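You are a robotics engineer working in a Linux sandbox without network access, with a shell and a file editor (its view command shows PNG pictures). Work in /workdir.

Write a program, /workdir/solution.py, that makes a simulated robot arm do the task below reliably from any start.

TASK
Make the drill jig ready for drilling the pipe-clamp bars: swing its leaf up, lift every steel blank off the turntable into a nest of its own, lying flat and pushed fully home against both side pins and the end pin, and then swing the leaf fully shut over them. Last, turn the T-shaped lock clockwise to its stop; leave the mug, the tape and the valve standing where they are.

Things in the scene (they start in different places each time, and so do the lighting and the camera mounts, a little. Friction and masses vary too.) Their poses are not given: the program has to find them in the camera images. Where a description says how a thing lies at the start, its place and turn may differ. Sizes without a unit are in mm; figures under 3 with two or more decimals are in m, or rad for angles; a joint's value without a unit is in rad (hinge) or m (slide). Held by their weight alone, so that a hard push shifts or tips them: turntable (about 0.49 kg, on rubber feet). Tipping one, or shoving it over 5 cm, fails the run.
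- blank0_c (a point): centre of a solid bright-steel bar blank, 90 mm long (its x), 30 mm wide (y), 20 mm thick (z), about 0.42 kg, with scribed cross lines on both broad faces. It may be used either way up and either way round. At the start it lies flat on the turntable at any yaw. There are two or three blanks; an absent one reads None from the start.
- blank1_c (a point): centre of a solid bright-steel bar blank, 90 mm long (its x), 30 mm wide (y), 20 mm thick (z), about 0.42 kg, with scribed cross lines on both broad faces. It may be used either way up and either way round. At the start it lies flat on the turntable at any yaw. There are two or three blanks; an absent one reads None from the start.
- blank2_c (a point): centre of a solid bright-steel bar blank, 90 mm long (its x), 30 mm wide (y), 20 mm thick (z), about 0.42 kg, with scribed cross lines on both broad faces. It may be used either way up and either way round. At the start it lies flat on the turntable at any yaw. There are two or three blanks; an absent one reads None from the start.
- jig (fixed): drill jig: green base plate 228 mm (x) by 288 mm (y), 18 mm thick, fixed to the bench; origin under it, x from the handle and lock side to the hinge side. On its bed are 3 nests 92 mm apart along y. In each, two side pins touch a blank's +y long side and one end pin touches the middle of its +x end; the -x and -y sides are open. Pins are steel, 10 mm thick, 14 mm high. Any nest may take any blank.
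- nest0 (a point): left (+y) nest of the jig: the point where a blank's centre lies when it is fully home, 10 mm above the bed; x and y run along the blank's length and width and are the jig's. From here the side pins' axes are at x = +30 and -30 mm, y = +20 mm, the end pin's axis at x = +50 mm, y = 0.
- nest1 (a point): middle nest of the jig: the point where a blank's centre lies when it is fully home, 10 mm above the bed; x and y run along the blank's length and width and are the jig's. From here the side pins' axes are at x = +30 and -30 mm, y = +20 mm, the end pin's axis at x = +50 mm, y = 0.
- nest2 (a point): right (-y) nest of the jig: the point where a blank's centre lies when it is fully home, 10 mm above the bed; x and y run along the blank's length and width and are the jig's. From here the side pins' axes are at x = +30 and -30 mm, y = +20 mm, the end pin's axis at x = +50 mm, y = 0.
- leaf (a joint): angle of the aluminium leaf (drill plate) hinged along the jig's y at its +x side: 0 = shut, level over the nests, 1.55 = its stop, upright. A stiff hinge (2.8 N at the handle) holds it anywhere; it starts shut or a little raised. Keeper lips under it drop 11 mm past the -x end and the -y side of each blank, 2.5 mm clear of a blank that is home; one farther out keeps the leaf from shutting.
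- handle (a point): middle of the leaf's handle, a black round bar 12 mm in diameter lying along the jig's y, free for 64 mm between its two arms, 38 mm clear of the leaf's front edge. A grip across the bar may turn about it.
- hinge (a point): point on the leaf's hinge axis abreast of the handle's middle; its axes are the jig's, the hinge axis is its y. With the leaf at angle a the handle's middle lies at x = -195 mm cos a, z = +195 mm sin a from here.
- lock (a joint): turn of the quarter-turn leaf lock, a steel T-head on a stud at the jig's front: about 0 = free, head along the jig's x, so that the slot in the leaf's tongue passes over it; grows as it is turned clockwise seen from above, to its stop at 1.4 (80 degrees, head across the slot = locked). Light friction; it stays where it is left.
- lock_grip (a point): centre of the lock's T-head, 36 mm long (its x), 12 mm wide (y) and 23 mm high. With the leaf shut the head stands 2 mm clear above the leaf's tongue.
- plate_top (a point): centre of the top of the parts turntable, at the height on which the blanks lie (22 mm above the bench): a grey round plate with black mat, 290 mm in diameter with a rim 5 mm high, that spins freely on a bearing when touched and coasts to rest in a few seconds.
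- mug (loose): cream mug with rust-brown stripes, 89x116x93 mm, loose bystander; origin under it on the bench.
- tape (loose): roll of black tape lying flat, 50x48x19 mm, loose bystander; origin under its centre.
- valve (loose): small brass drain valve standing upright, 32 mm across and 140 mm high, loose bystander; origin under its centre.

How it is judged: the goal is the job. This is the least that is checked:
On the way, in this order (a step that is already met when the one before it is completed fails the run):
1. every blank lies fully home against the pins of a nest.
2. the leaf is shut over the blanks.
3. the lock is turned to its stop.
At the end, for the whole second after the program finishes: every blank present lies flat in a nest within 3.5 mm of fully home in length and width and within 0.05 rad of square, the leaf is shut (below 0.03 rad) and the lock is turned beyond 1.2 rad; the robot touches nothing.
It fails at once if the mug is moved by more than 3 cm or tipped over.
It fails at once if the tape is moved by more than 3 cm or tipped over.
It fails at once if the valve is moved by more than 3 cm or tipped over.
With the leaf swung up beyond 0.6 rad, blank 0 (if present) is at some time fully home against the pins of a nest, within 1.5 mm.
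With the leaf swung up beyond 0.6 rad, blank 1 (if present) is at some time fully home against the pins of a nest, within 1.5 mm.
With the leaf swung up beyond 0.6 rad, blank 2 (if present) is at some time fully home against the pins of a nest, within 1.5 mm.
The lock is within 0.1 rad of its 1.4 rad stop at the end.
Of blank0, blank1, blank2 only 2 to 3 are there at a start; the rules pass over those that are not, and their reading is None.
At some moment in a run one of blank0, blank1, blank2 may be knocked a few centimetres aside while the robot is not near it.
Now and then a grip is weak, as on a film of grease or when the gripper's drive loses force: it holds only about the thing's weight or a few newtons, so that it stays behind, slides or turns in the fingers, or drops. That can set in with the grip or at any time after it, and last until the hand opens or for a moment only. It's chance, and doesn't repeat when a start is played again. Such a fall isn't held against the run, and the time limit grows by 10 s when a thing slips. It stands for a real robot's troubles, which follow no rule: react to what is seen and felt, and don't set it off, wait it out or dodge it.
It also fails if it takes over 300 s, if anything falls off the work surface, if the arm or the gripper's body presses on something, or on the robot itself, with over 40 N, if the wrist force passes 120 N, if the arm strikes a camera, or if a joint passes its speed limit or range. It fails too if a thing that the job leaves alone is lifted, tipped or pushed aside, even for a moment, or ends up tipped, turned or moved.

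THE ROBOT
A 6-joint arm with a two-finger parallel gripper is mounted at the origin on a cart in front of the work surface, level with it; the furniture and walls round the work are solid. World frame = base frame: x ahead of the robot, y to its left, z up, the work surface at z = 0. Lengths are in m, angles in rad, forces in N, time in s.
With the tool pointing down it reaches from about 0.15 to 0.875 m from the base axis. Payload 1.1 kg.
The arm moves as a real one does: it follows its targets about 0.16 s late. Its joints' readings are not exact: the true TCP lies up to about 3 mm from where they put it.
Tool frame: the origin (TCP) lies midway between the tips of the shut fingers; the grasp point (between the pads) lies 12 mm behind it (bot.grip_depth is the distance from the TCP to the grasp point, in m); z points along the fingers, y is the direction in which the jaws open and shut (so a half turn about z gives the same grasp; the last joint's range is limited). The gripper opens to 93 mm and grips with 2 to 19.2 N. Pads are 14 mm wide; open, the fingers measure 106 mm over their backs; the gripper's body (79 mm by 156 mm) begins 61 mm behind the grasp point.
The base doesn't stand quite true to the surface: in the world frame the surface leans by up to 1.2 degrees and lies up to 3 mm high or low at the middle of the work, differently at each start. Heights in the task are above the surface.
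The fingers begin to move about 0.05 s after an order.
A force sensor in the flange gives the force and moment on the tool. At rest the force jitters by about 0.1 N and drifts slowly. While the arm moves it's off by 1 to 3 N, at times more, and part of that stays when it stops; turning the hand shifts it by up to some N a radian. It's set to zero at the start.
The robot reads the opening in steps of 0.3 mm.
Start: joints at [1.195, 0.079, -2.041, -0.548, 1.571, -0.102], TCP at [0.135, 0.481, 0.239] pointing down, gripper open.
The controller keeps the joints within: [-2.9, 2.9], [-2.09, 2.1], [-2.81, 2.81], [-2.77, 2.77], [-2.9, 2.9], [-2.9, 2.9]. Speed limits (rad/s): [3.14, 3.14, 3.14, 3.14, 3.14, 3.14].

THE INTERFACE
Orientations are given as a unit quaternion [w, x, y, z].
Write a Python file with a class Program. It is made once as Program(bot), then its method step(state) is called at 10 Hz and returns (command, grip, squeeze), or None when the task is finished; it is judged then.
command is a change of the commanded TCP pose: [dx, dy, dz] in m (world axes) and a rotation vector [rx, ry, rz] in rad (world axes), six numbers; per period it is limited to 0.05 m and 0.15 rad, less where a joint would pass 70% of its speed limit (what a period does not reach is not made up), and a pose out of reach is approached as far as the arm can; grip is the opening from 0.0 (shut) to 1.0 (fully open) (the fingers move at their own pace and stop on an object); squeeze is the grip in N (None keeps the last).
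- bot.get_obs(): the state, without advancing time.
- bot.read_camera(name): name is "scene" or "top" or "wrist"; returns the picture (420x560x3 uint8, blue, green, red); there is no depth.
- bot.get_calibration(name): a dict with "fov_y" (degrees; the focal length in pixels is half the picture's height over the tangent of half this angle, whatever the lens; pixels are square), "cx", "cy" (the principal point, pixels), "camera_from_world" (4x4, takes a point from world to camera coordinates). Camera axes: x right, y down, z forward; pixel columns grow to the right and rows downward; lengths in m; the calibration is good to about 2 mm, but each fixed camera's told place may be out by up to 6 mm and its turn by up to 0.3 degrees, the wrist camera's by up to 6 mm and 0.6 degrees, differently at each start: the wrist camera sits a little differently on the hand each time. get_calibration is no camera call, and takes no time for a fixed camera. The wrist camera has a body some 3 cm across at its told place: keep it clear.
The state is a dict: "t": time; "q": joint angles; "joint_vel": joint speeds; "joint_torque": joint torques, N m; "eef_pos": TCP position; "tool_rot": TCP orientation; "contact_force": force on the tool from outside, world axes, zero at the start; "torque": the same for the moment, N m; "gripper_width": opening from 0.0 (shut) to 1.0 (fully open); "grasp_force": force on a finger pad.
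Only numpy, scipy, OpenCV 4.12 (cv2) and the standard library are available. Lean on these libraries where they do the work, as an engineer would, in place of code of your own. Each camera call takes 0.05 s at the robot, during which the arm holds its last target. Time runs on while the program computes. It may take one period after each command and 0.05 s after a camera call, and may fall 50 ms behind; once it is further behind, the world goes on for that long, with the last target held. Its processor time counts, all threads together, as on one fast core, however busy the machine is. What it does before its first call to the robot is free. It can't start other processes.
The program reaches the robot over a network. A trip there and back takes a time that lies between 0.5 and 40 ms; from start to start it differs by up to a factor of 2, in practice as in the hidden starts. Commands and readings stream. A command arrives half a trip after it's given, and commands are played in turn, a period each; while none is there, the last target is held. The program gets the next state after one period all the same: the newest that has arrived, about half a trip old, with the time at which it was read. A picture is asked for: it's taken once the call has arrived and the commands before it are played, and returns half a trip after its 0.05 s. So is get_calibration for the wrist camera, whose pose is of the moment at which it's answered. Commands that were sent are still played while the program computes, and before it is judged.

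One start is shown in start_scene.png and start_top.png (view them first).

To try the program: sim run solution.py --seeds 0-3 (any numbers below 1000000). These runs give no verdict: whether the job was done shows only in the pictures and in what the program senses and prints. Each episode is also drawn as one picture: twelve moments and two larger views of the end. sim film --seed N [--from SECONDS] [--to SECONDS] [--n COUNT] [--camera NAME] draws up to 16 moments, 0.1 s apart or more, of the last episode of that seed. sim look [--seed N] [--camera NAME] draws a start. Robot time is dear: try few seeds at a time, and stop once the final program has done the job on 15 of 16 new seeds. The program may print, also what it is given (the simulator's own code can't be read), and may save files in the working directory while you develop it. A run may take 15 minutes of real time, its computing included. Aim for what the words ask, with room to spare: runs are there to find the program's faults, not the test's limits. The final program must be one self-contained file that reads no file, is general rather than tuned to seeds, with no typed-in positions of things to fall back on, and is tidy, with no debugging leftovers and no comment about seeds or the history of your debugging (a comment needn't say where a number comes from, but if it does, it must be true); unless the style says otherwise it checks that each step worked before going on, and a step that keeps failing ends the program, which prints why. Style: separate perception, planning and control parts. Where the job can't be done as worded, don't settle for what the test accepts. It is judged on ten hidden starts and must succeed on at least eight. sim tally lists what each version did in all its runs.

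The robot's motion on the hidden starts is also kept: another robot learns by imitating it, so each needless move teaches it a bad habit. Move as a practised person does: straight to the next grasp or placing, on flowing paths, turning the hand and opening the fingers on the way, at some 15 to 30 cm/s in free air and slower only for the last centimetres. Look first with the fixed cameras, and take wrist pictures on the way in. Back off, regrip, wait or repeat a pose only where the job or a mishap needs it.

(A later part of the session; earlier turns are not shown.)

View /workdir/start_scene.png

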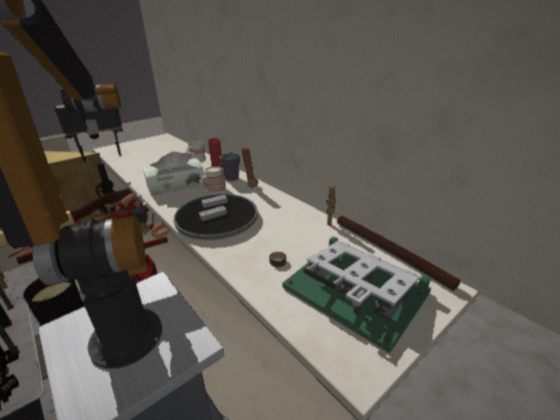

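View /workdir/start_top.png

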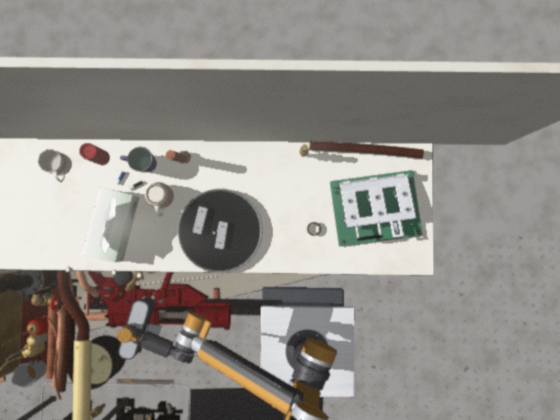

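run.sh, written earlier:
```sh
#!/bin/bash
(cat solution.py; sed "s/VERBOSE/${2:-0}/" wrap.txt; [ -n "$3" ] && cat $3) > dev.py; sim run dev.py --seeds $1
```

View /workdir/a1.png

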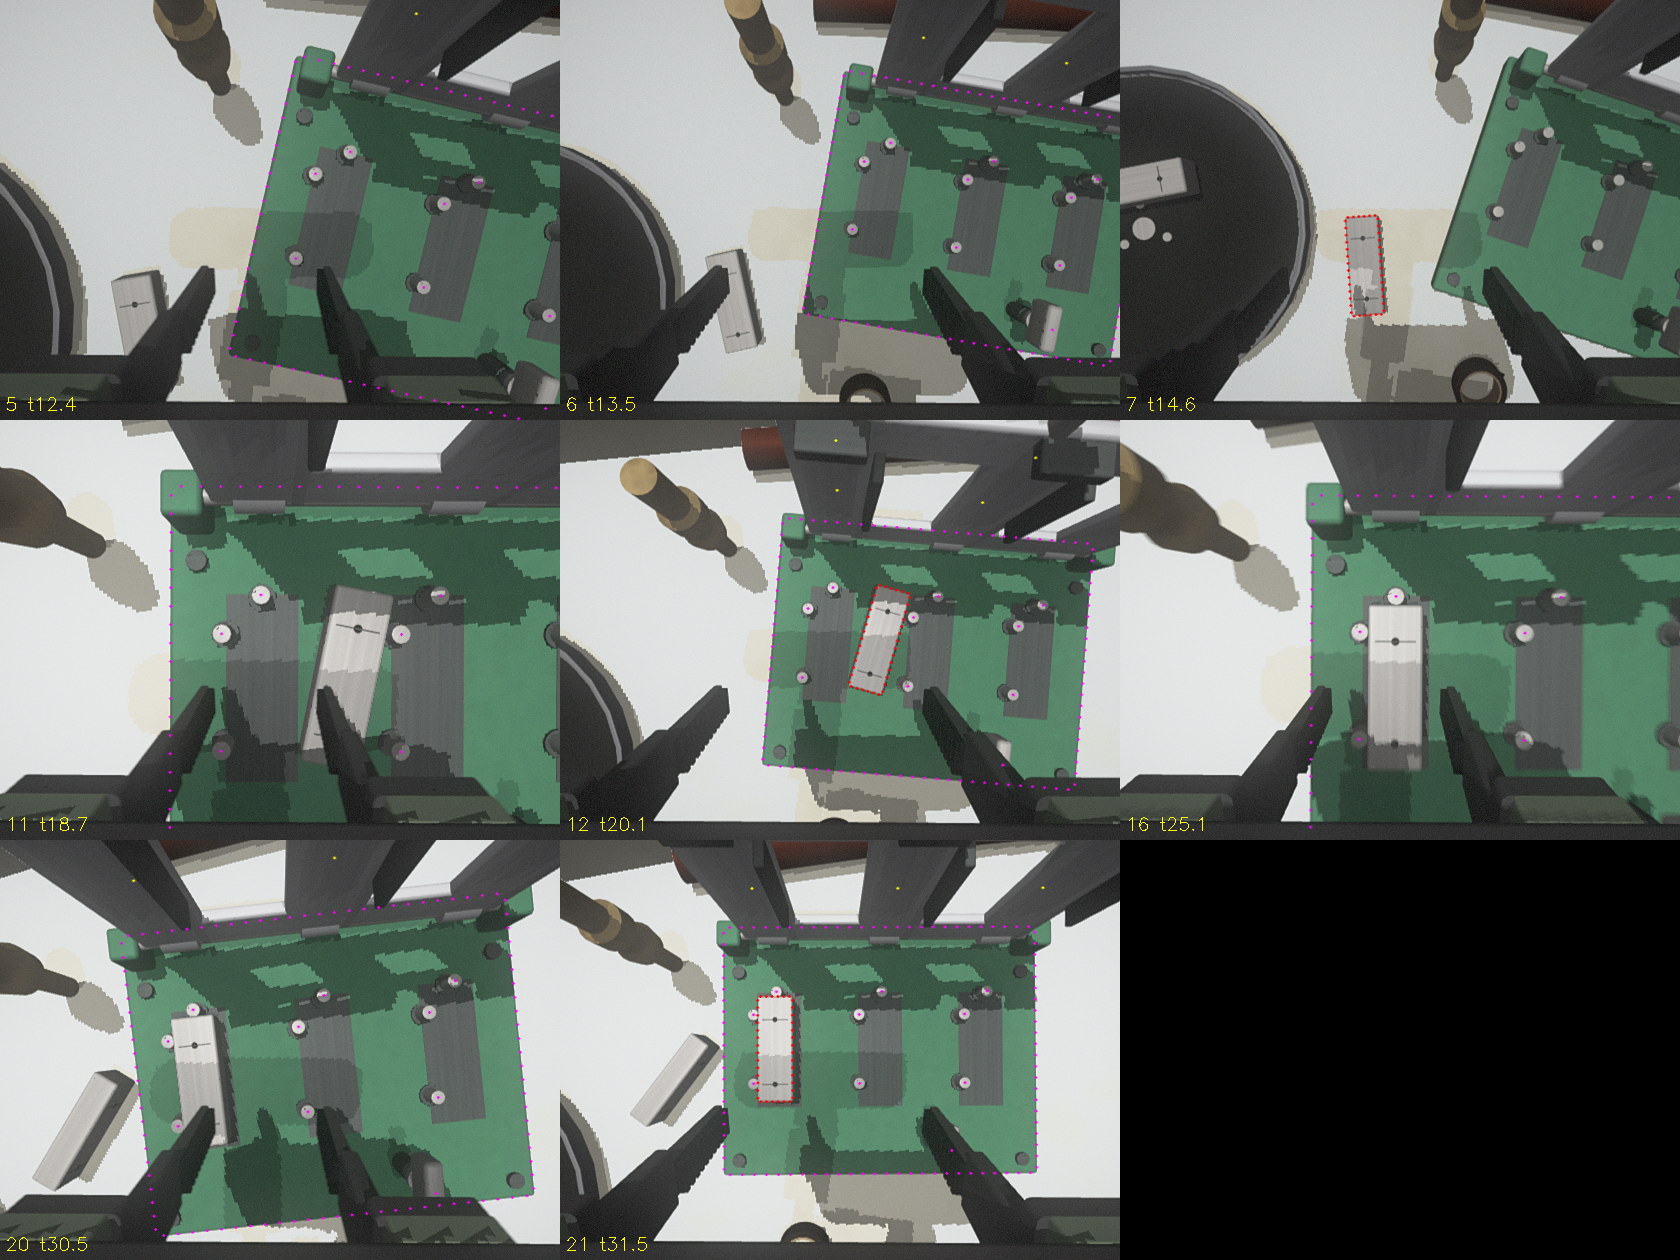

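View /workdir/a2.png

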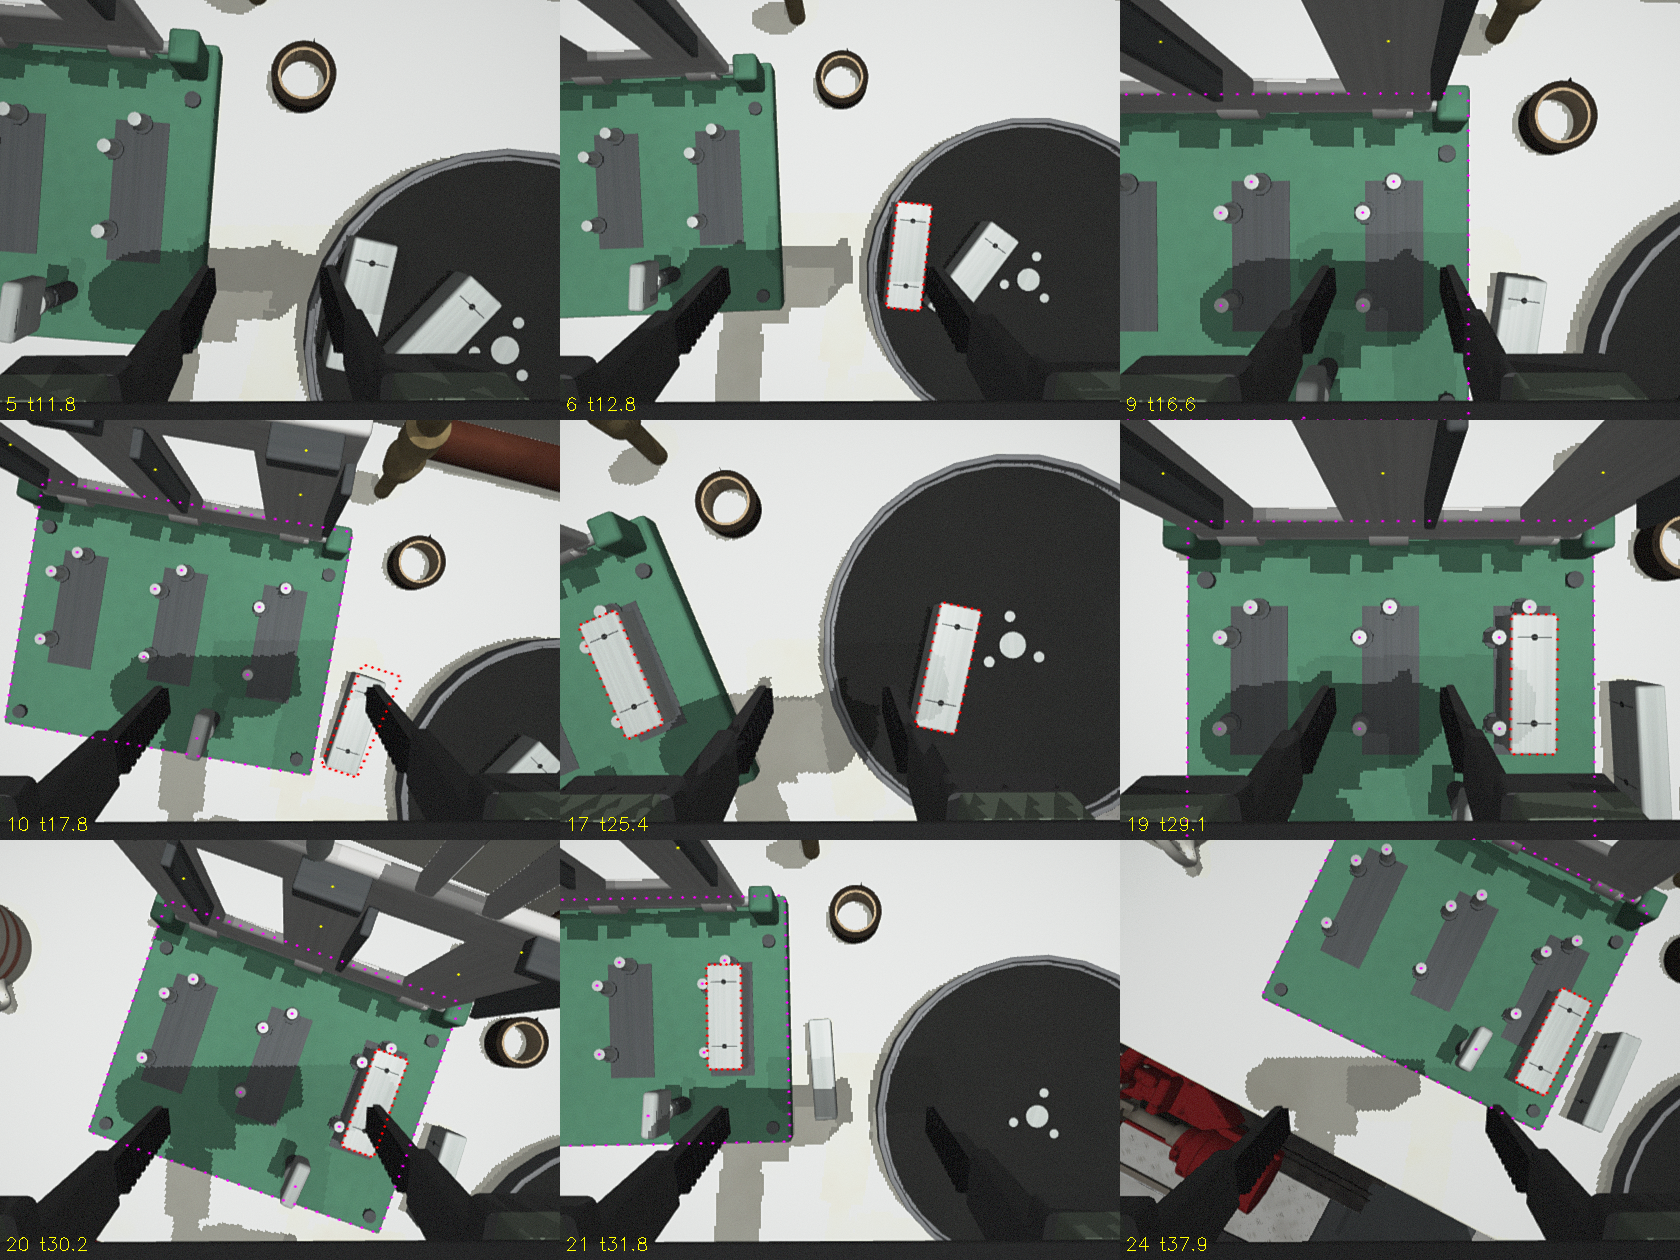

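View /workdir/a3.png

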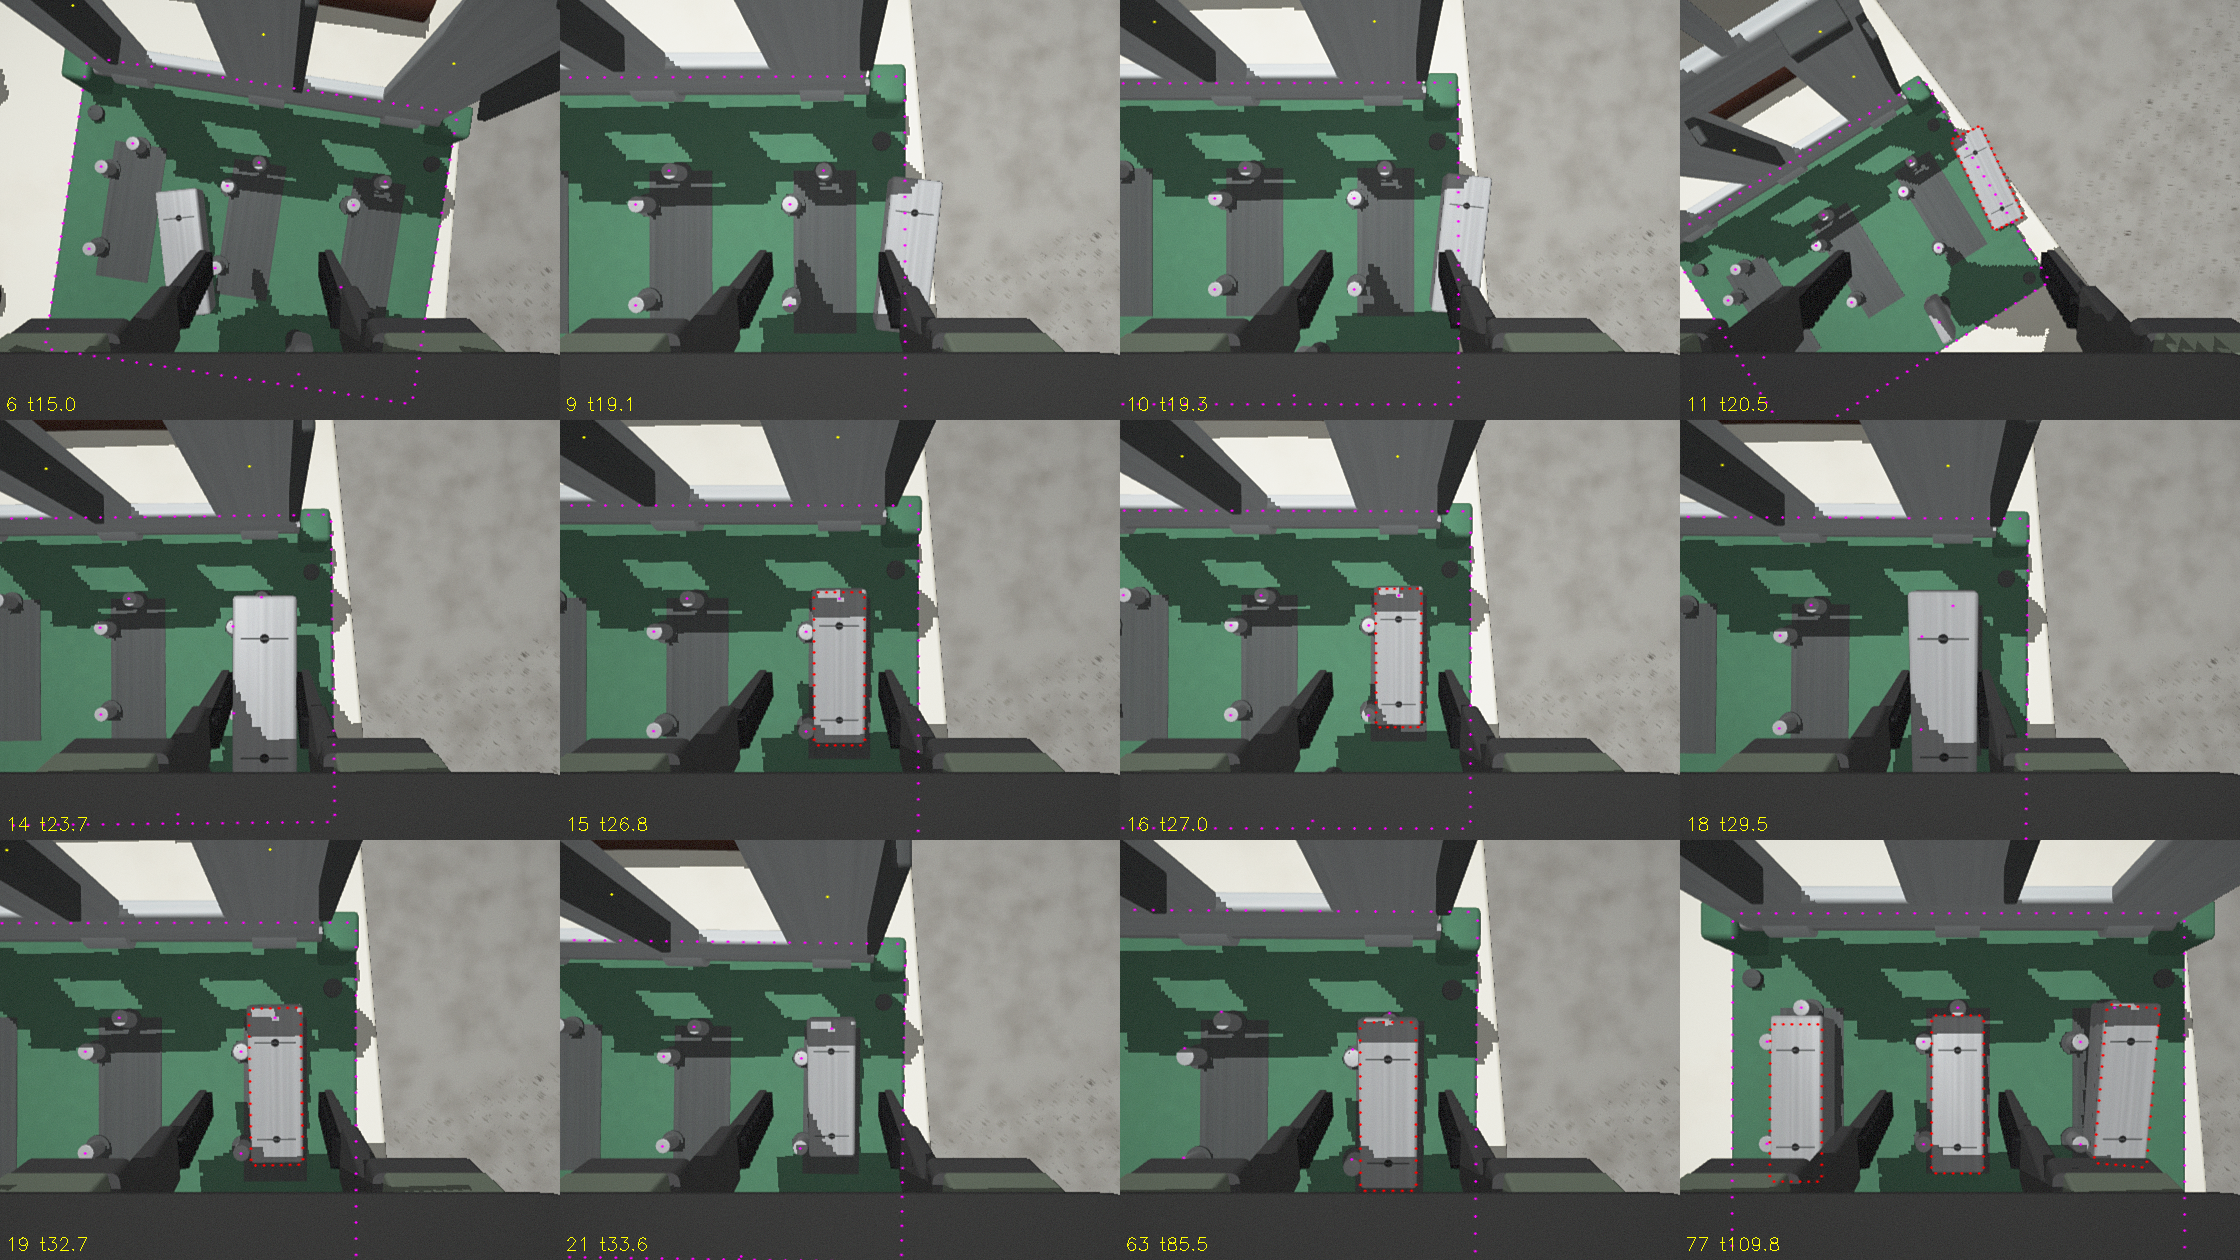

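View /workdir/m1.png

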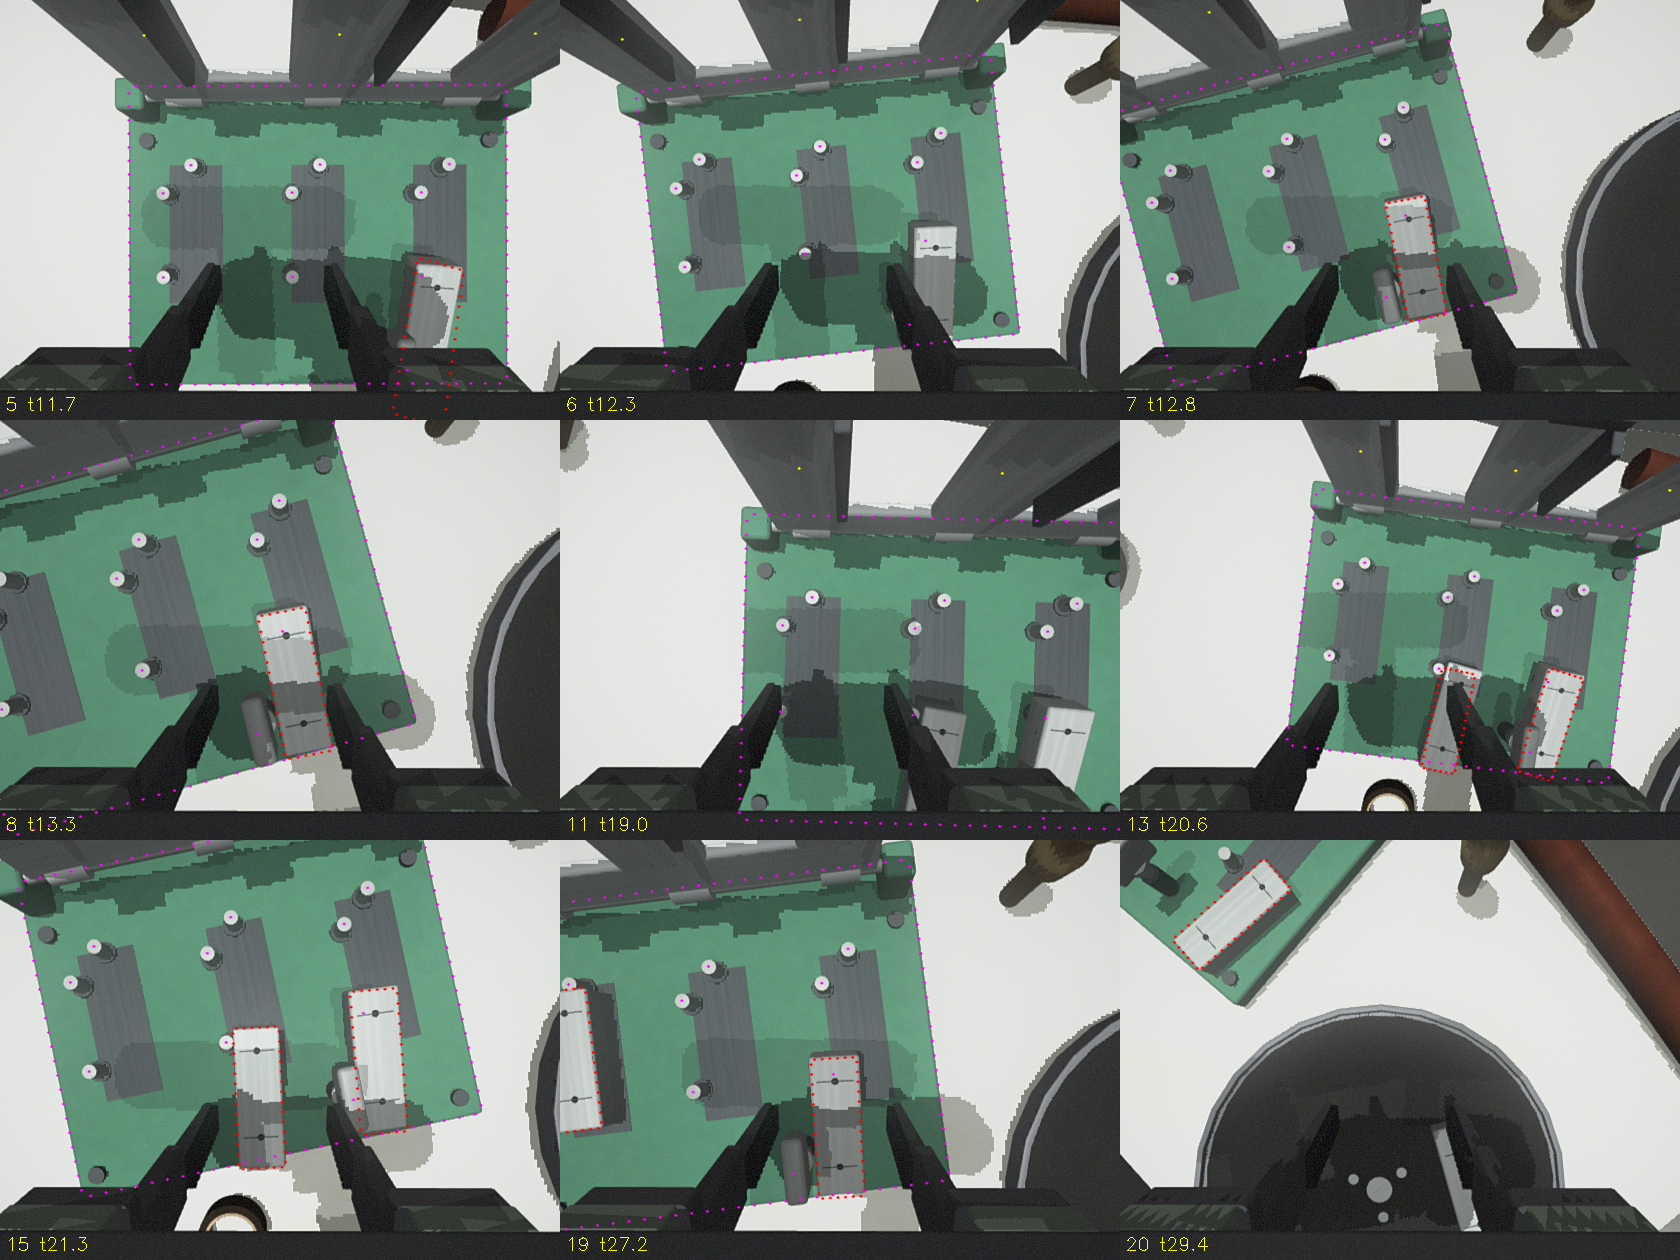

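```bash
cd /workdir && sed -n 1,620p solution.py
```

```bash
cd /workdir && sed -n 620,1250p solution.py
```

```bash
cd /workdir && cat run.sh wrap.txt inj.txt sp.py tr.py ed.py rp2.py; ls; ls data; sim tally
```

```text
"""Load a drill jig: raise its leaf, seat the steel blanks, shut the leaf, turn the lock.

Parts: shapes of the things, PERCEPTION (pictures to poses), PLANNING (poses to paths),
CONTROL (paths and force feedback to commands) and the TASK that ties them together.
Lengths are in m, angles in rad, forces in N. A "frame" is a 4x4 matrix. A "pose" of the
hand is [x, y, z, yaw, lean_x, lean_y]: the TCP, the heading of the tool's x axis, and a
level rotation vector that leans the hand away from pointing straight down.
"""
from functools import cached_property
from itertools import product

import cv2
import numpy as np
from scipy.interpolate import BSpline
from scipy.optimize import least_squares
from scipy.spatial.transform import Rotation

cv2.setNumThreads(1)

MM = 1e-3
PERIOD = 0.1
UP = np.array([0.0, 0.0, 1.0])


class Failure(Exception):
    """A step that cannot be done; the text says why."""


def frame(xyz=(0, 0, 0), rotvec=(0, 0, 0)):
    result = np.eye(4)
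    result[:3, :3] = cv2.Rodrigues(np.array(rotvec, float))[0]
    result[:3, 3] = xyz
    return result


def apply(transform, points):
    return np.asarray(points) @ transform[:3, :3].T + transform[:3, 3]


def relative(base, other):
    return np.linalg.solve(base, other)


def heading(transform):
    return np.arctan2(transform[1, 0], transform[0, 0])


def distance(a, b):
    return np.linalg.norm(a[:3, 3] - b[:3, 3])


def unit(vectors):
    return vectors / np.maximum(np.linalg.norm(vectors, axis=-1, keepdims=True), 1e-12)


def wrap(angle, period=2 * np.pi):
    return (angle + period / 2) % period - period / 2


def box_distance(points, box, half):
    beyond = np.abs((points - box[:3, 3]) @ box[:3, :3]) - half
    return np.linalg.norm(np.maximum(beyond, 0), axis=-1) + np.minimum(beyond.max(axis=-1), 0)


def hand_frame(state):
    return frame(state["eef_pos"], Rotation.from_quat(state["tool_rot"], scalar_first=True).as_rotvec())


# ======================================================================================
# SHAPES, each in the thing's own frame
# ======================================================================================

def edge(start, end, outward, count):
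    """Samples of a straight edge: (point, point just along the edge, point just outside it)."""
    start, end = np.array(start, float), np.array(end, float)
    points = start + np.outer((np.arange(count) + 0.5) / count, end - start)
    return np.stack([points, points + MM * unit(end - start), points + MM * np.array(outward)], axis=1)


def rectangle(centre, half_x, half_y, count_x, count_y):
    sides = [edge((-half_x, s * half_y, 0), (half_x, s * half_y, 0), (0, s, 0), count_x) for s in (1, -1)]
    ends = [edge((s * half_x, -half_y, 0), (s * half_x, half_y, 0), (s, 0, 0), count_y) for s in (1, -1)]
    return np.vstack(sides + ends) + centre


BLANK_HALF = np.array([45, 15, 10]) * MM
BLANK_MARKS = np.array([[30, 0, 10], [-25, 0, 10]]) * MM  # the dots on the scribed lines
BLANK_OUTLINE = rectangle((0, 0, 9.6 * MM), 44.8 * MM, 14.8 * MM, 14, 6)
TABLE_RADIUS, TABLE_TOP = 145 * MM, 22 * MM
VALVE_HALF = np.array([18, 18, 70]) * MM

# The jig's frame lies on the bench under the middle nest.
BED = 18 * MM
PLATE_HALF = np.array([114, 144]) * MM
NESTS = np.array([[0, 92, 28], [0, 0, 28], [0, -92, 28]]) * MM
PINS = (NESTS[:, None] + np.array([[50, 0, -3], [30, 20, -3], [-30, 20, -3]]) * MM).reshape(-1, 3)
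PIN_HALF = np.array([5, 5, 7]) * MM
LOCK = np.array([-77, -46, 61]) * MM
LOCK_HALF = np.array([18, 6, 11.5]) * MM
LOCK_STOP = 1.4
HINGE = np.array([95, 0, 44.5]) * MM
PLATE_OUTLINE = rectangle((-1 * MM, 0, 17 * MM), 113.3 * MM, 143.2 * MM, 22, 26)
# Negative sizes turn the samples inside out: as at the plate's rim, "outward" leads from green to steel.
STRIP_OUTLINES = np.vstack([rectangle((0, y, BED), -52 * MM, -20 * MM, 10, 5) for y in NESTS[:, 1]])

# The leaf's frame lies on the hinge axis.
HANDLE = np.array([-195, 45.5, 0]) * MM
HANDLE_WIDTH = 12 * MM
BUSHINGS = np.array([[x, y, 7.4] for x in (-64.7, -119.7) for y in (92, 0, -92)]) * MM

# The finger on the tool's +y side, with the jaws shut, as the wrist camera sees it.
MAX_OPENING = 93 * MM
FINGER_OUTLINE = np.vstack([
    edge(np.array(a) * MM, np.array(b) * MM, outward, count) for a, b, outward, count in (
        ((4.0, 0.3, -0.3), (-4.5, 0.3, -0.3), (0, -1, 0), 4),
        ((5.7, 1.0, -0.2), (5.7, 2.6, 0.6), (1, 0, 0), 2),
        ((7.05, 6.6, -7.0), (7.05, 8.1, -36.0), (0, 1, 0), 10),
        ((10.6, 8.4, -47.0), (10.6, 9.45, -67.0), (0, 1, 0), 8),
        ((16.0, 17.0, -74.2), (16.0, 29.0, -74.2), (1, 0, 0), 5),
        ((-10.05, 2.95, -47.0), (-10.05, 2.95, -57.0), (0, -1, 0), 5))])
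FINGER_SILHOUETTE = np.array([
    (-6.5, 0, 0), (6.5, 0, 0), (7.5, 6.4, -2), (7, 8.3, -38.4), (10.6, 8.3, -44.7), (10.6, 9.6, -69.5),
    (16, 10, -74), (16, 31, -74), (16, 36, -100), (-10, 3, -90), (-10, 3, -45.5), (-6.6, 0, -44)]) * MM
PALM_SILHOUETTE = np.array([(17, -78, -88), (17, 78, -88), (0, 78, -110), (0, -78, -110)]) * MM


def silhouette(outline, eye, thickness):
    """A slab's outline as seen from `eye`: where a side faces the eye, that side's lower edge."""
    facing = np.sum((outline[..., 2, :] - outline[..., 0, :]) * (eye - outline[..., 0, :]), axis=-1) > 0
    return outline - facing[..., None, None] * thickness * UP


def both_fingers(points, opening):
    moved = points + (0, opening / 2, 0)
    return moved, moved * (1, -1, 1)


# ======================================================================================
# PERCEPTION
# ======================================================================================

class View:
    """A picture and the camera that took it."""

    def __init__(self, image, lens, camera):
        self.image = image
        self.focal = image.shape[0] / 2 / np.tan(np.radians(lens["fov_y"]) / 2)
        self.centre = np.array([lens["cx"], lens["cy"]])
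        self.place(camera)

    def place(self, camera):
        self.origin = camera[:3, 3]
        self.from_world = np.linalg.inv(camera)

    @cached_property
    def grey(self):
        return cv2.cvtColor(self.image, cv2.COLOR_BGR2GRAY).astype(np.float32)

    @cached_property
    def shade(self):
        """Log brightness: a step in it is a contrast, whatever the lighting."""
        return cv2.log(self.grey + 20)

    @cached_property
    def green(self):
        """Greenness, which shadows leave nearly unchanged."""
        b, g, r = cv2.split(self.image.astype(np.float32))
        return (g - (r + b) / 2) / ((r + g + b) / 3 + 12)

    def project(self, points):
        local = apply(self.from_world, points)
        return local[..., :2] / np.maximum(local[..., 2:], 1e-3) * self.focal + self.centre

    def rays(self, pixels):
        return np.c_[(pixels - self.centre) / self.focal, np.ones(len(pixels))] @ self.from_world[:3, :3]

    @staticmethod
    def sample(channel, pixels):
        grid = pixels.reshape(-1, pixels.shape[-2], 2).astype(np.float32)
        values = cv2.remap(channel, grid, None, cv2.INTER_LINEAR, borderMode=cv2.BORDER_REPLICATE)
        return values.reshape(pixels.shape[:-1] + channel.shape[2:])

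    def plan_view(self, channel, xs, ys, z):
        """The channel resampled on a level grid; rows run along x and columns along y."""
        return self.sample(channel, self.project(np.stack(np.broadcast_arrays(xs[:, None], ys, z), axis=-1)))

    def inside(self, pixels, border=4):
        return np.all((pixels > border) & (pixels < np.array(self.image.shape[1::-1]) - 1 - border), axis=-1)

    def normals(self, outline):
        """Pixels of edge samples and the unit normals that point outward there."""
        pixels, along, outside = np.moveaxis(self.project(outline), 1, 0)
        normals = unit(along - pixels)[:, ::-1] * (1, -1)
        return pixels, normals * np.where(np.sum(normals * (outside - pixels), axis=1) < 0, -1, 1)[:, None]

    def match_edges(self, channel, outline, reach, sign, least):
        """Look up to `reach` pixels across each edge sample for a step of at least `least`.

        `sign` is that of the step going outward, 0 for either. Returns which samples found a
        step, where, and the normals.
        """
        pixels, normals = self.normals(outline)
        offsets = np.arange(-reach - 2, reach + 3)
        lines = pixels[:, None] + offsets[:, None] * normals[:, None]
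        sideways = (normals[:, ::-1] * (1, -1))[:, None]
        profiles = np.mean([self.sample(channel, lines + k * sideways) for k in (-1.5, 0, 1.5)], axis=0)
        steps = profiles[:, 2:] - profiles[:, :-2]
        steps = steps * sign if sign else np.abs(steps)
        best = 1 + np.argmax((steps * (1 - 0.4 * (offsets[1:-1] / reach) ** 2))[:, 1:-1], axis=1)
        before, peak, after = (steps[np.arange(len(best)), best + k] for k in (-1, 0, 1))
        shift = np.clip((after - before) / np.maximum(2 * (2 * peak - before - after), 1e-6), -1, 1)
        found = (peak > least) & self.inside(pixels)
        return found, (pixels + (offsets[best + 1] + shift)[:, None] * normals)[found], normals[found]

    def best_shift(self, channel, outline, shifts, sign, gap):
        """Of the given shifts of an outline, the one with most contrast `gap` pixels either side."""
        normals = self.normals(outline)[1]
        pixels = self.project(outline[:, 0] + shifts[:, None])
        steps = self.sample(channel, pixels + gap * normals) - self.sample(channel, pixels - gap * normals)
        contrast = np.sum(np.clip(sign * steps, -0.5, 0.5) * self.inside(pixels), axis=1)
        return shifts[np.argmax(contrast - 80 * np.linalg.norm(shifts, axis=1))]


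class WristView(View):
    """A wrist picture, part of which shows the gripper."""

    def __init__(self, image, lens, hand, mount, opening, sharp=True):
        super().__init__(image, lens, hand @ mount)
        self.hand, self.opening, self.sharp = hand, opening, sharp

    @cached_property
    def gripper_mask(self):
        mask = np.zeros(self.image.shape[:2], np.uint8)
        for shape in (*both_fingers(FINGER_SILHOUETTE, self.opening), PALM_SILHOUETTE):
            cv2.fillPoly(mask, [np.round(self.project(apply(self.hand, shape))).astype(np.int32)], 1)
        return cv2.dilate(mask, np.ones((7, 7), np.uint8))

    def sees(self, points, boxes=()):
        """Which points are in the picture and hidden neither by the gripper nor by a box."""
        pixels = self.project(points)
        seen = self.inside(pixels) & (self.sample(self.gripper_mask, pixels) == 0)
        for box, half in boxes:
            to_box = np.linalg.inv(box)
            eye = apply(to_box, self.origin)
            sight = apply(to_box, points) - eye + 1e-9
            near, far = (-half - eye) / sight, (half - eye) / sight
            enter, leave = np.minimum(near, far).max(axis=-1), np.maximum(near, far).min(axis=-1)
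            seen &= (enter > leave) | (enter > 1) | (leave < 0)
        return seen

    @cached_property
    def darkness(self):
        """Log ratio by which each pixel of a small feature is darker than its surroundings."""
        smooth = cv2.GaussianBlur(self.grey, (3, 3), 0.6)
        around = cv2.morphologyEx(smooth, cv2.MORPH_CLOSE, np.ones((19, 19), np.uint8))
        return cv2.log((around + 15) / (smooth + 15))

    @cached_property
    def dots(self):
        """Centres of small round dark spots."""
        solid = cv2.morphologyEx(self.darkness, cv2.MORPH_OPEN, np.ones((3, 3), np.uint8))
        local_peak = cv2.dilate(solid, np.ones((13, 13), np.uint8))
        mask = ((solid > 0.22) & (solid > 0.68 * local_peak)).astype(np.uint8)
        _, labels, stats, _ = cv2.connectedComponentsWithStats(mask)
        width, height, area = stats[:, 2:].T
        round_enough = (area > 0.5 * width * height) & (np.maximum(width, height) < 2.2 * np.minimum(width, height))
        centres = []
        for label in np.flatnonzero(round_enough & (area >= 9) & (area < 400)):
            u, v, w, h = stats[label, :4]
            u, v = max(u - 1, 0), max(v - 1, 0)
            window = np.s_[v:v + h + 2, u:u + w + 2]
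            spot = cv2.dilate((labels[window] == label).astype(np.uint8), None)
            moments = cv2.moments(spot * np.maximum(self.darkness[window] - 0.5 * solid[window].max(), 1e-6))
            centres.append((u + moments["m10"] / moments["m00"], v + moments["m01"] / moments["m00"]))
        return np.array(centres).reshape(-1, 2)

    def match_dots(self, points, reach):
        """Which points have a dark spot within `reach` pixels, and those spots."""
        if not len(self.dots):
            return np.zeros(len(points), bool), self.dots
        gaps = np.linalg.norm(self.project(points)[:, None] - self.dots, axis=2)
        found = gaps.min(axis=1) < reach
        return found, self.dots[gaps.argmin(axis=1)[found]]


def robust_fit(residuals, start, prior):
    """Minimise robust residuals plus `prior @ x`; returns x and its covariance."""
    def cost(x):
        r = residuals(x)
        return np.concatenate([r / (1 + (r / 1.5) ** 2) ** 0.35, prior @ x])

    offset = np.ones(len(start))  # keeps the solver's relative difference step away from zero
    result = least_squares(lambda y: cost(y - offset), start + offset, method="lm",
                           xtol=1e-6, ftol=1e-3, max_nfev=6 * len(start))
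    return result.x - offset, np.linalg.inv(result.jac.T @ result.jac)


def across(view, points, pixels, normals):
    return np.sum((view.project(points) - pixels) * normals, axis=1)


class Cameras:
    """Takes pictures, and finds how the wrist camera sits on the hand from the fingers it shows."""

    CALL_TIME = 0.05

    def __init__(self, bot):
        self.bot = bot
        self.lens = bot.get_calibration("wrist")
        self.told_mount = relative(hand_frame(bot.get_obs()), np.linalg.inv(self.lens["camera_from_world"]))
        self.mount_error = np.zeros(6)
        self.finger_views = []

    @property
    def mount(self):
        return self.told_mount @ frame(self.mount_error[:3], self.mount_error[3:])

    def fixed(self, name):
        lens = self.bot.get_calibration(name)
        return View(self.bot.read_camera(name), lens, np.linalg.inv(lens["camera_from_world"]))

    def wrist(self):
        """A wrist picture, with the hand's frame interpolated to the moment it was taken."""
        before = self.bot.get_obs()
        image = self.bot.read_camera("wrist")
        after = self.bot.get_obs()
        elapsed = max(after["t"] - before["t"], 1e-3)
        share = np.clip(1 - self.CALL_TIME / elapsed, 0, 1)
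        motion = relative(hand_frame(before), hand_frame(after))
        turn = Rotation.from_matrix(motion[:3, :3]).as_rotvec()
        hand = hand_frame(before) @ frame(share * motion[:3, 3], share * turn)
        opening = MAX_OPENING * ((1 - share) * before["gripper_width"] + share * after["gripper_width"])
        sweep = (np.linalg.norm(motion[:2, 3]) + 0.1 * np.linalg.norm(turn)) / elapsed
        return WristView(image, self.lens, hand, self.mount, opening, sharp=sweep < 0.1)

    def calibrate(self, views):
        """Fit the mount to the fingers' outline in views of one opening, and in those given before.

        The fingers are dark, so the brightest of the views at each pixel shows them best.
        """
        told = View(np.max([view.image for view in views], axis=0), self.lens, self.told_mount)
        self.finger_views.append((told.shade, np.vstack(both_fingers(FINGER_OUTLINE, views[-1].opening))))
        if len(self.finger_views) == 1:
            shifts = np.array(list(product(np.arange(-7.5, 8, 1.25) * MM, repeat=3)))
            shift = told.best_shift(*self.finger_views[0], shifts, sign=1, gap=3)
            self.mount_error[:3] = -shift @ self.told_mount[:3, :3]
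        prior = np.diag(1 / np.array([3 * MM] * 3 + [0.005] * 3))
        for reach in (5, 2):
            told.place(self.mount)
            matches = []
            for shade, outline in self.finger_views:
                found, pixels, normals = told.match_edges(shade, outline, reach, 1, 0.15)
                matches.append((outline[found, 0], pixels, normals))
            points, pixels, normals = (np.vstack(part) for part in zip(*matches))

            def residuals(x):
                told.place(self.told_mount @ frame(x[:3], x[3:]))
                return across(told, points, pixels, normals) / 0.6

            self.mount_error, _ = robust_fit(residuals, self.mount_error, prior)
        views[-1].place(views[-1].hand @ self.mount)


class Jig:
    """The jig's frame, how sure it is, and the leaf's angle."""

    def __init__(self, base):
        self.base = base
        self.covariance = np.diag(np.array([8 * MM, 8 * MM, 4 * MM, 0.012, 0.012, 0.03]) ** 2)
        self.seen_closely = False
        self.leaf = 0.25

    def leaf_frame(self, angle=None):
        return self.base @ frame(HINGE, (0, self.leaf if angle is None else angle, 0))

    def nest(self, index):
        return self.base @ frame(NESTS[index])

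    def height(self, point):
        return (point - self.base[:3, 3]) @ self.base[:3, 2]

    def leaf_boxes(self):
        """The plate with its keeper lips, and the strip that holds the handle and the tongue."""
        leaf = self.leaf_frame()
        return [(leaf @ frame((-73 * MM, 0, -4 * MM)), np.array([79, 115, 12]) * MM),
                (leaf @ frame((-177 * MM, 12 * MM, 0)), np.array([28, 76, 6]) * MM)]

    def lock_box(self):
        return self.base @ frame(LOCK * (1, 1, 0.5)), LOCK_HALF + (0, 2 * MM, LOCK[2] / 2)

    def pin_boxes(self):
        return [(self.base @ frame(pin), PIN_HALF) for pin in PINS]

    def observe(self, view, blanks, leaf_range=None):
        """Refit to a wrist view, the leaf too if `leaf_range` bounds it. True if enough was seen."""
        outline = silhouette(PLATE_OUTLINE, apply(np.linalg.inv(self.base), view.origin), 16 * MM)
        if self.leaf > 1.0:
            outline = np.vstack([outline, STRIP_OUTLINES])
        hiding = [self.lock_box(), *self.leaf_boxes(), *((blank, BLANK_HALF + MM) for blank in blanks)]
        hiding += [(self.base @ frame((HINGE[0], y, 30 * MM)), np.array([14, 14, 28]) * MM) for y in (0.132, -0.132)]
        outline = outline[view.sees(apply(self.base, outline[:, 0]), hiding)]
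        if len(outline) < 8:
            outline = None
        x = np.zeros(7)
        if outline is not None:
            span = np.arange(-6, 7) * (1.75 if self.seen_closely else 3.5) * MM
            shifts = np.array([(dx, dy, 0) for dx, dy in product(span, repeat=2)])
            x[:3] = view.best_shift(view.green, apply(self.base, outline), shifts @ self.base[:3, :3].T,
                                    sign=-1, gap=4) @ self.base[:3, :3]
        drift = np.diag(np.array([2 * MM] * 3 + [0.002] * 3) ** 2)
        prior = np.zeros((7, 7))
        prior[:6, :6] = np.linalg.cholesky(np.linalg.inv(self.covariance + drift)).T
        prior[6, 6] = 1 / 0.05
        if outline is not None:
            x, _, _ = self._fit(view, outline, x, prior, 7, bushing_reach=0)
        if leaf_range is not None:
            self.leaf = self._search_leaf(view, self.base @ frame(x[:3], x[3:6]), *leaf_range)
        if outline is None:
            return False
        x, covariance, support = self._fit(view, outline, x, prior, 3, bushing_reach=9 * (self.leaf < 0.7))
        if support < max(16, 0.4 * len(outline)):
            return False
        self.base = self.base @ frame(x[:3], x[3:6])
        self.covariance, self.seen_closely = covariance[:6, :6], True
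        self.leaf += x[6]
        return True

    def _fit(self, view, outline, start, prior, reach, bushing_reach):
        def frames(x):
            base = self.base @ frame(x[:3], x[3:6])
            return base, base @ frame(HINGE, (0, self.leaf + x[6], 0))

        base, leaf = frames(start)
        found, pixels, normals = view.match_edges(view.green, apply(base, outline), reach, -1, 0.1)
        points, bushings, dots = outline[found, 0], BUSHINGS[:0], np.zeros((0, 2))
        if bushing_reach:
            paired, dots = view.match_dots(apply(leaf, BUSHINGS), bushing_reach)
            bushings = BUSHINGS[paired]

        def residuals(x):
            base, leaf = frames(x)
            return np.concatenate([across(view, apply(base, points), pixels, normals) / 0.7,
                                   (view.project(apply(leaf, bushings)) - dots).ravel() / 0.35])

        x, covariance = robust_fit(residuals, start, prior)
        return x, covariance, np.sum(np.abs(residuals(x)) < 2)

    @staticmethod
    def _search_leaf(view, base, low, high):
        """The angle at which the black handle and the bushings' holes fit the picture best."""
        angles = np.arange(max(low, 0.0), min(high, 1.55) + 0.005, 0.01)
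        leaves = [base @ frame(HINGE, (0, angle, 0)) for angle in angles]
        bar = np.array([apply(leaf, HANDLE + np.outer(np.linspace(-35, 35, 11) * MM, (0, 1, 0))) for leaf in leaves])
        beside = 9 * MM * unit(np.cross(bar - view.origin, base[:3, 1]))
        left, middle, right = (view.sample(view.shade, view.project(bar + k * beside)) for k in (-1, 0, 1))
        contrast = np.clip(np.minimum(left, right) - middle, 0, 0.6)
        score = 2 * np.mean(contrast * view.sees(bar), axis=1)
        if len(view.dots):
            holes = view.project(np.array([apply(leaf, BUSHINGS) for leaf in leaves]))
            gaps = np.linalg.norm(holes[:, :, None] - view.dots, axis=3).min(axis=2)
            score += 0.4 * np.sum(np.exp(-(gaps / 6) ** 2), axis=1) * (angles < 0.9)
        return angles[np.argmax(score)] if score.max() > 0.3 else (angles[0] + angles[-1]) / 2


def blank_on_marks(view, rays, normal, pitch):
    """The frame of a blank, pitched against the level, whose two dots lie on two sight rays."""
    first, second = rays / -(rays @ normal)[:, None]
    spacing = BLANK_MARKS[0, 0] - BLANK_MARKS[1, 0]
    rise, apart = spacing * np.sin(pitch), first - second
    depth = np.roots([apart @ apart, -2 * rise * (apart @ first), rise ** 2 * (first @ first) - spacing ** 2]).real.max()
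    mark = view.origin + depth * second
    length = unit(view.origin + (depth - rise) * first - mark)
    width = unit(np.cross(normal, length))
    result = np.eye(4)
    result[:3, :3] = np.c_[length, width, np.cross(length, width)]
    result[:3, 3] = mark - result[:3, :3] @ BLANK_MARKS[1]
    return result


def edge_strength(view, place):
    """The step in brightness at each sample of a blank's top edges and of its silhouette."""
    eye = apply(np.linalg.inv(place), view.origin)
    pixels, normals = view.normals(apply(place, np.vstack([BLANK_OUTLINE, silhouette(BLANK_OUTLINE, eye, 19 * MM)])))
    return np.abs(view.sample(view.grey, pixels + normals) - view.sample(view.grey, pixels - normals))


def fit_blank(view, rays, jig, levels):
    """The blank whose dots lie on two rays and whose edges fit best; None if too few edges are there.

    The dots are not centred, so both ways round are tried. A blank that would not be lying flat at
    one of the given heights of its centre leans on something, and its pitch is searched for.
    """
    normal = jig.base[:3, 2]
    flat = blank_on_marks(view, rays, normal, 0.0)
    doubt = 3.5 * MM + 0.015 * distance(flat, jig.base)
    lying = np.abs(jig.height(flat[:3, 3]) - np.array(levels)).min() < doubt
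    pitches = [0.0] if lying else np.linspace(-0.36, 0.36, 13)
    places = [blank_on_marks(view, pair, normal, pitch) for pitch in pitches for pair in (rays, rays[::-1])]
    seen = np.tile(view.sees(apply(flat, BLANK_OUTLINE[:, 0])), 2)
    steps = np.array([edge_strength(view, place)[seen] for place in places])
    if seen.sum() < 20:
        return None
    best = np.argmax(np.sqrt(steps).mean(axis=1) * np.repeat(1 - 0.2 * np.abs(pitches), 2))
    return places[best] if np.mean(steps[best] > 8) > 0.3 else None


def steel_between(view, marks, normal):
    """Whether two dots lie on one grey face that is lighter than they are."""
    along = np.outer(np.r_[-0.18, np.linspace(0.12, 0.88, 14), 1.18], marks[1] - marks[0])
    points = np.vstack([marks[0] + along + k * MM * np.cross(normal, unit(along[1])) for k in (-8, 0, 8)])
    pixels = view.project(points[view.sees(points)])
    if len(pixels) < 20:
        return False
    dot = view.sample(view.grey, view.project(marks)).min()
    return np.mean((view.sample(view.grey, pixels) > 1.25 * dot + 5) & (view.sample(view.green, pixels) < 0.14)) > 0.93


def find_blanks(view, jig, levels):
    """Blanks with a broad face up: two dots the right way apart, each with a scribed line through it."""
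    normal, eye_height = jig.base[:3, 2], jig.height(view.origin)
    rays = view.rays(view.dots)
    rays = rays[rays @ normal < -0.3]
    rays /= -(rays @ normal)[:, None]
    indices = np.transpose(np.triu_indices(len(rays), 1))
    pairs = rays[indices]
    spacing = BLANK_MARKS[0, 0] - BLANK_MARKS[1, 0]
    depth = spacing / np.maximum(np.linalg.norm(pairs[:, 0] - pairs[:, 1], axis=1), 1e-6)
    plausible = (eye_height - depth > min(levels) - 0.015) & (eye_height - depth < max(levels) + 0.05)
    if not plausible.any():
        return []
    indices, pairs = indices[plausible], pairs[plausible]
    marks = view.origin + pairs * depth[plausible, None, None]
    length = unit(marks[:, 0] - marks[:, 1])[:, None, None, None]
    spans = np.outer((1, -1), np.arange(4.5, 10.6, 1.2)) * MM
    lines = marks[:, :, None, None] + spans[..., None] * np.cross(normal, length)

    def darkness(offset):
        return np.median(view.sample(view.darkness, view.project(lines + offset * length)), axis=-1)

    on_line = np.max([darkness(k * MM) for k in (-0.6, 0, 0.6)], axis=0)
    arms = on_line - np.maximum(darkness(2.5 * MM), darkness(-2.5 * MM))
    weaker_line = arms.mean(axis=2).min(axis=1)
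    blanks, used = [], set()
    for index in np.argsort(-weaker_line)[:8]:
        if weaker_line[index] > 0.06 and used.isdisjoint(indices[index]) and steel_between(view, marks[index], normal):
            blank = fit_blank(view, pairs[index], jig, levels)
            if blank is not None and all(distance(blank, other) > 18 * MM for other in blanks):
                blanks.append(blank)
                used.update(indices[index])
    return blanks


def rectangle_kernel(half, yaw, cell, inward, outward):
    """A filter giving the mean over a band inside a rectangle's rim less that over a band outside."""
    size = int((np.hypot(half[0], half[1]) + outward) / cell) + 1
    x, y = np.mgrid[-size:size + 1, -size:size + 1] * cell
    beyond = np.maximum(np.abs(x * np.cos(yaw) + y * np.sin(yaw)) - half[0],
                        np.abs(y * np.cos(yaw) - x * np.sin(yaw)) - half[1])
    inner, outer = (beyond < 0) & (beyond > -inward), (beyond > 0) & (beyond < outward)
    return inner / inner.sum() - outer / outer.sum()


class Layout:
    """Where things are at the start, from the fixed cameras."""

    CELL = 3 * MM

    def __init__(self, top, side):
        self.top = top
        self.xs, self.ys = np.arange(0.15, 0.95, self.CELL), np.arange(-0.85, 0.85, self.CELL)
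        self.jig = self._find_jig()
        self.table = self._find_table()
        self.blanks = self._find_blanks()
        self.wall = self._find_wall()
        self.valve = self._find_valve(side)

    def _peak(self, score):
        row, column = np.unravel_index(np.argmax(score), score.shape)
        return np.array([self.xs[row], self.ys[column]])

    def _find_jig(self):
        """A rectangle of the plate's size that is green just inside its rim and not outside."""
        green = np.clip(self.top.plan_view(self.top.green, self.xs, self.ys, BED), 0, 0.3)
        yaws = np.arange(-0.8, 0.81, 0.04)
        scores = [cv2.filter2D(green, -1, rectangle_kernel(PLATE_HALF, yaw, self.CELL, 20 * MM, 12 * MM))
                  for yaw in yaws]
        best = np.argmax([score.max() for score in scores])
        if scores[best].max() < 0.06:
            raise Failure("the top camera does not show the jig")
        guess = frame((*self._peak(scores[best]), 0), (0, 0, yaws[best]))
        found, pixels, normals = self.top.match_edges(self.top.green, apply(guess, PLATE_OUTLINE), 4, -1, 0.05)

        def moved(x):
            return guess @ frame((x[0], x[1], 0), (0, 0, x[2]))

        x, _ = robust_fit(lambda x: across(self.top, apply(moved(x), PLATE_OUTLINE[found, 0]), pixels, normals) / 0.7,
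                          np.zeros(3), np.diag([100.0, 100.0, 20.0]))
        return moved(x)

    def _find_table(self):
        """The centre of a disc that is darker than what surrounds it, all the way round."""
        shade = self.top.plan_view(self.top.shade, self.xs, self.ys, TABLE_TOP)
        x, y = np.mgrid[-55:56, -55:56] * self.CELL
        radius, quarter = np.hypot(x, y) - TABLE_RADIUS, (x > 0) + 2 * (y > 0)
        contrasts = []
        for index in range(4):
            outer, inner = ((np.abs(radius - offset) < 6 * MM) & (quarter == index) for offset in (7 * MM, -7 * MM))
            contrasts.append(cv2.filter2D(shade, -1, outer / outer.sum() - inner / inner.sum()))
        score = np.mean(contrasts, axis=0) + np.min(contrasts, axis=0)
        if score.max() < 0.4:
            raise Failure("the top camera does not show the turntable")
        return self._peak(score)

    def _find_blanks(self):
        """Bright bars with dark mat on both sides, best first."""
        cell = 2 * MM
        steps = np.arange(-90, 91) * cell
        shade = self.top.plan_view(self.top.shade, self.table[0] + steps, self.table[1] + steps,
                                   TABLE_TOP + 2 * BLANK_HALF[2])
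        radius = np.hypot(steps[:, None], steps)
```

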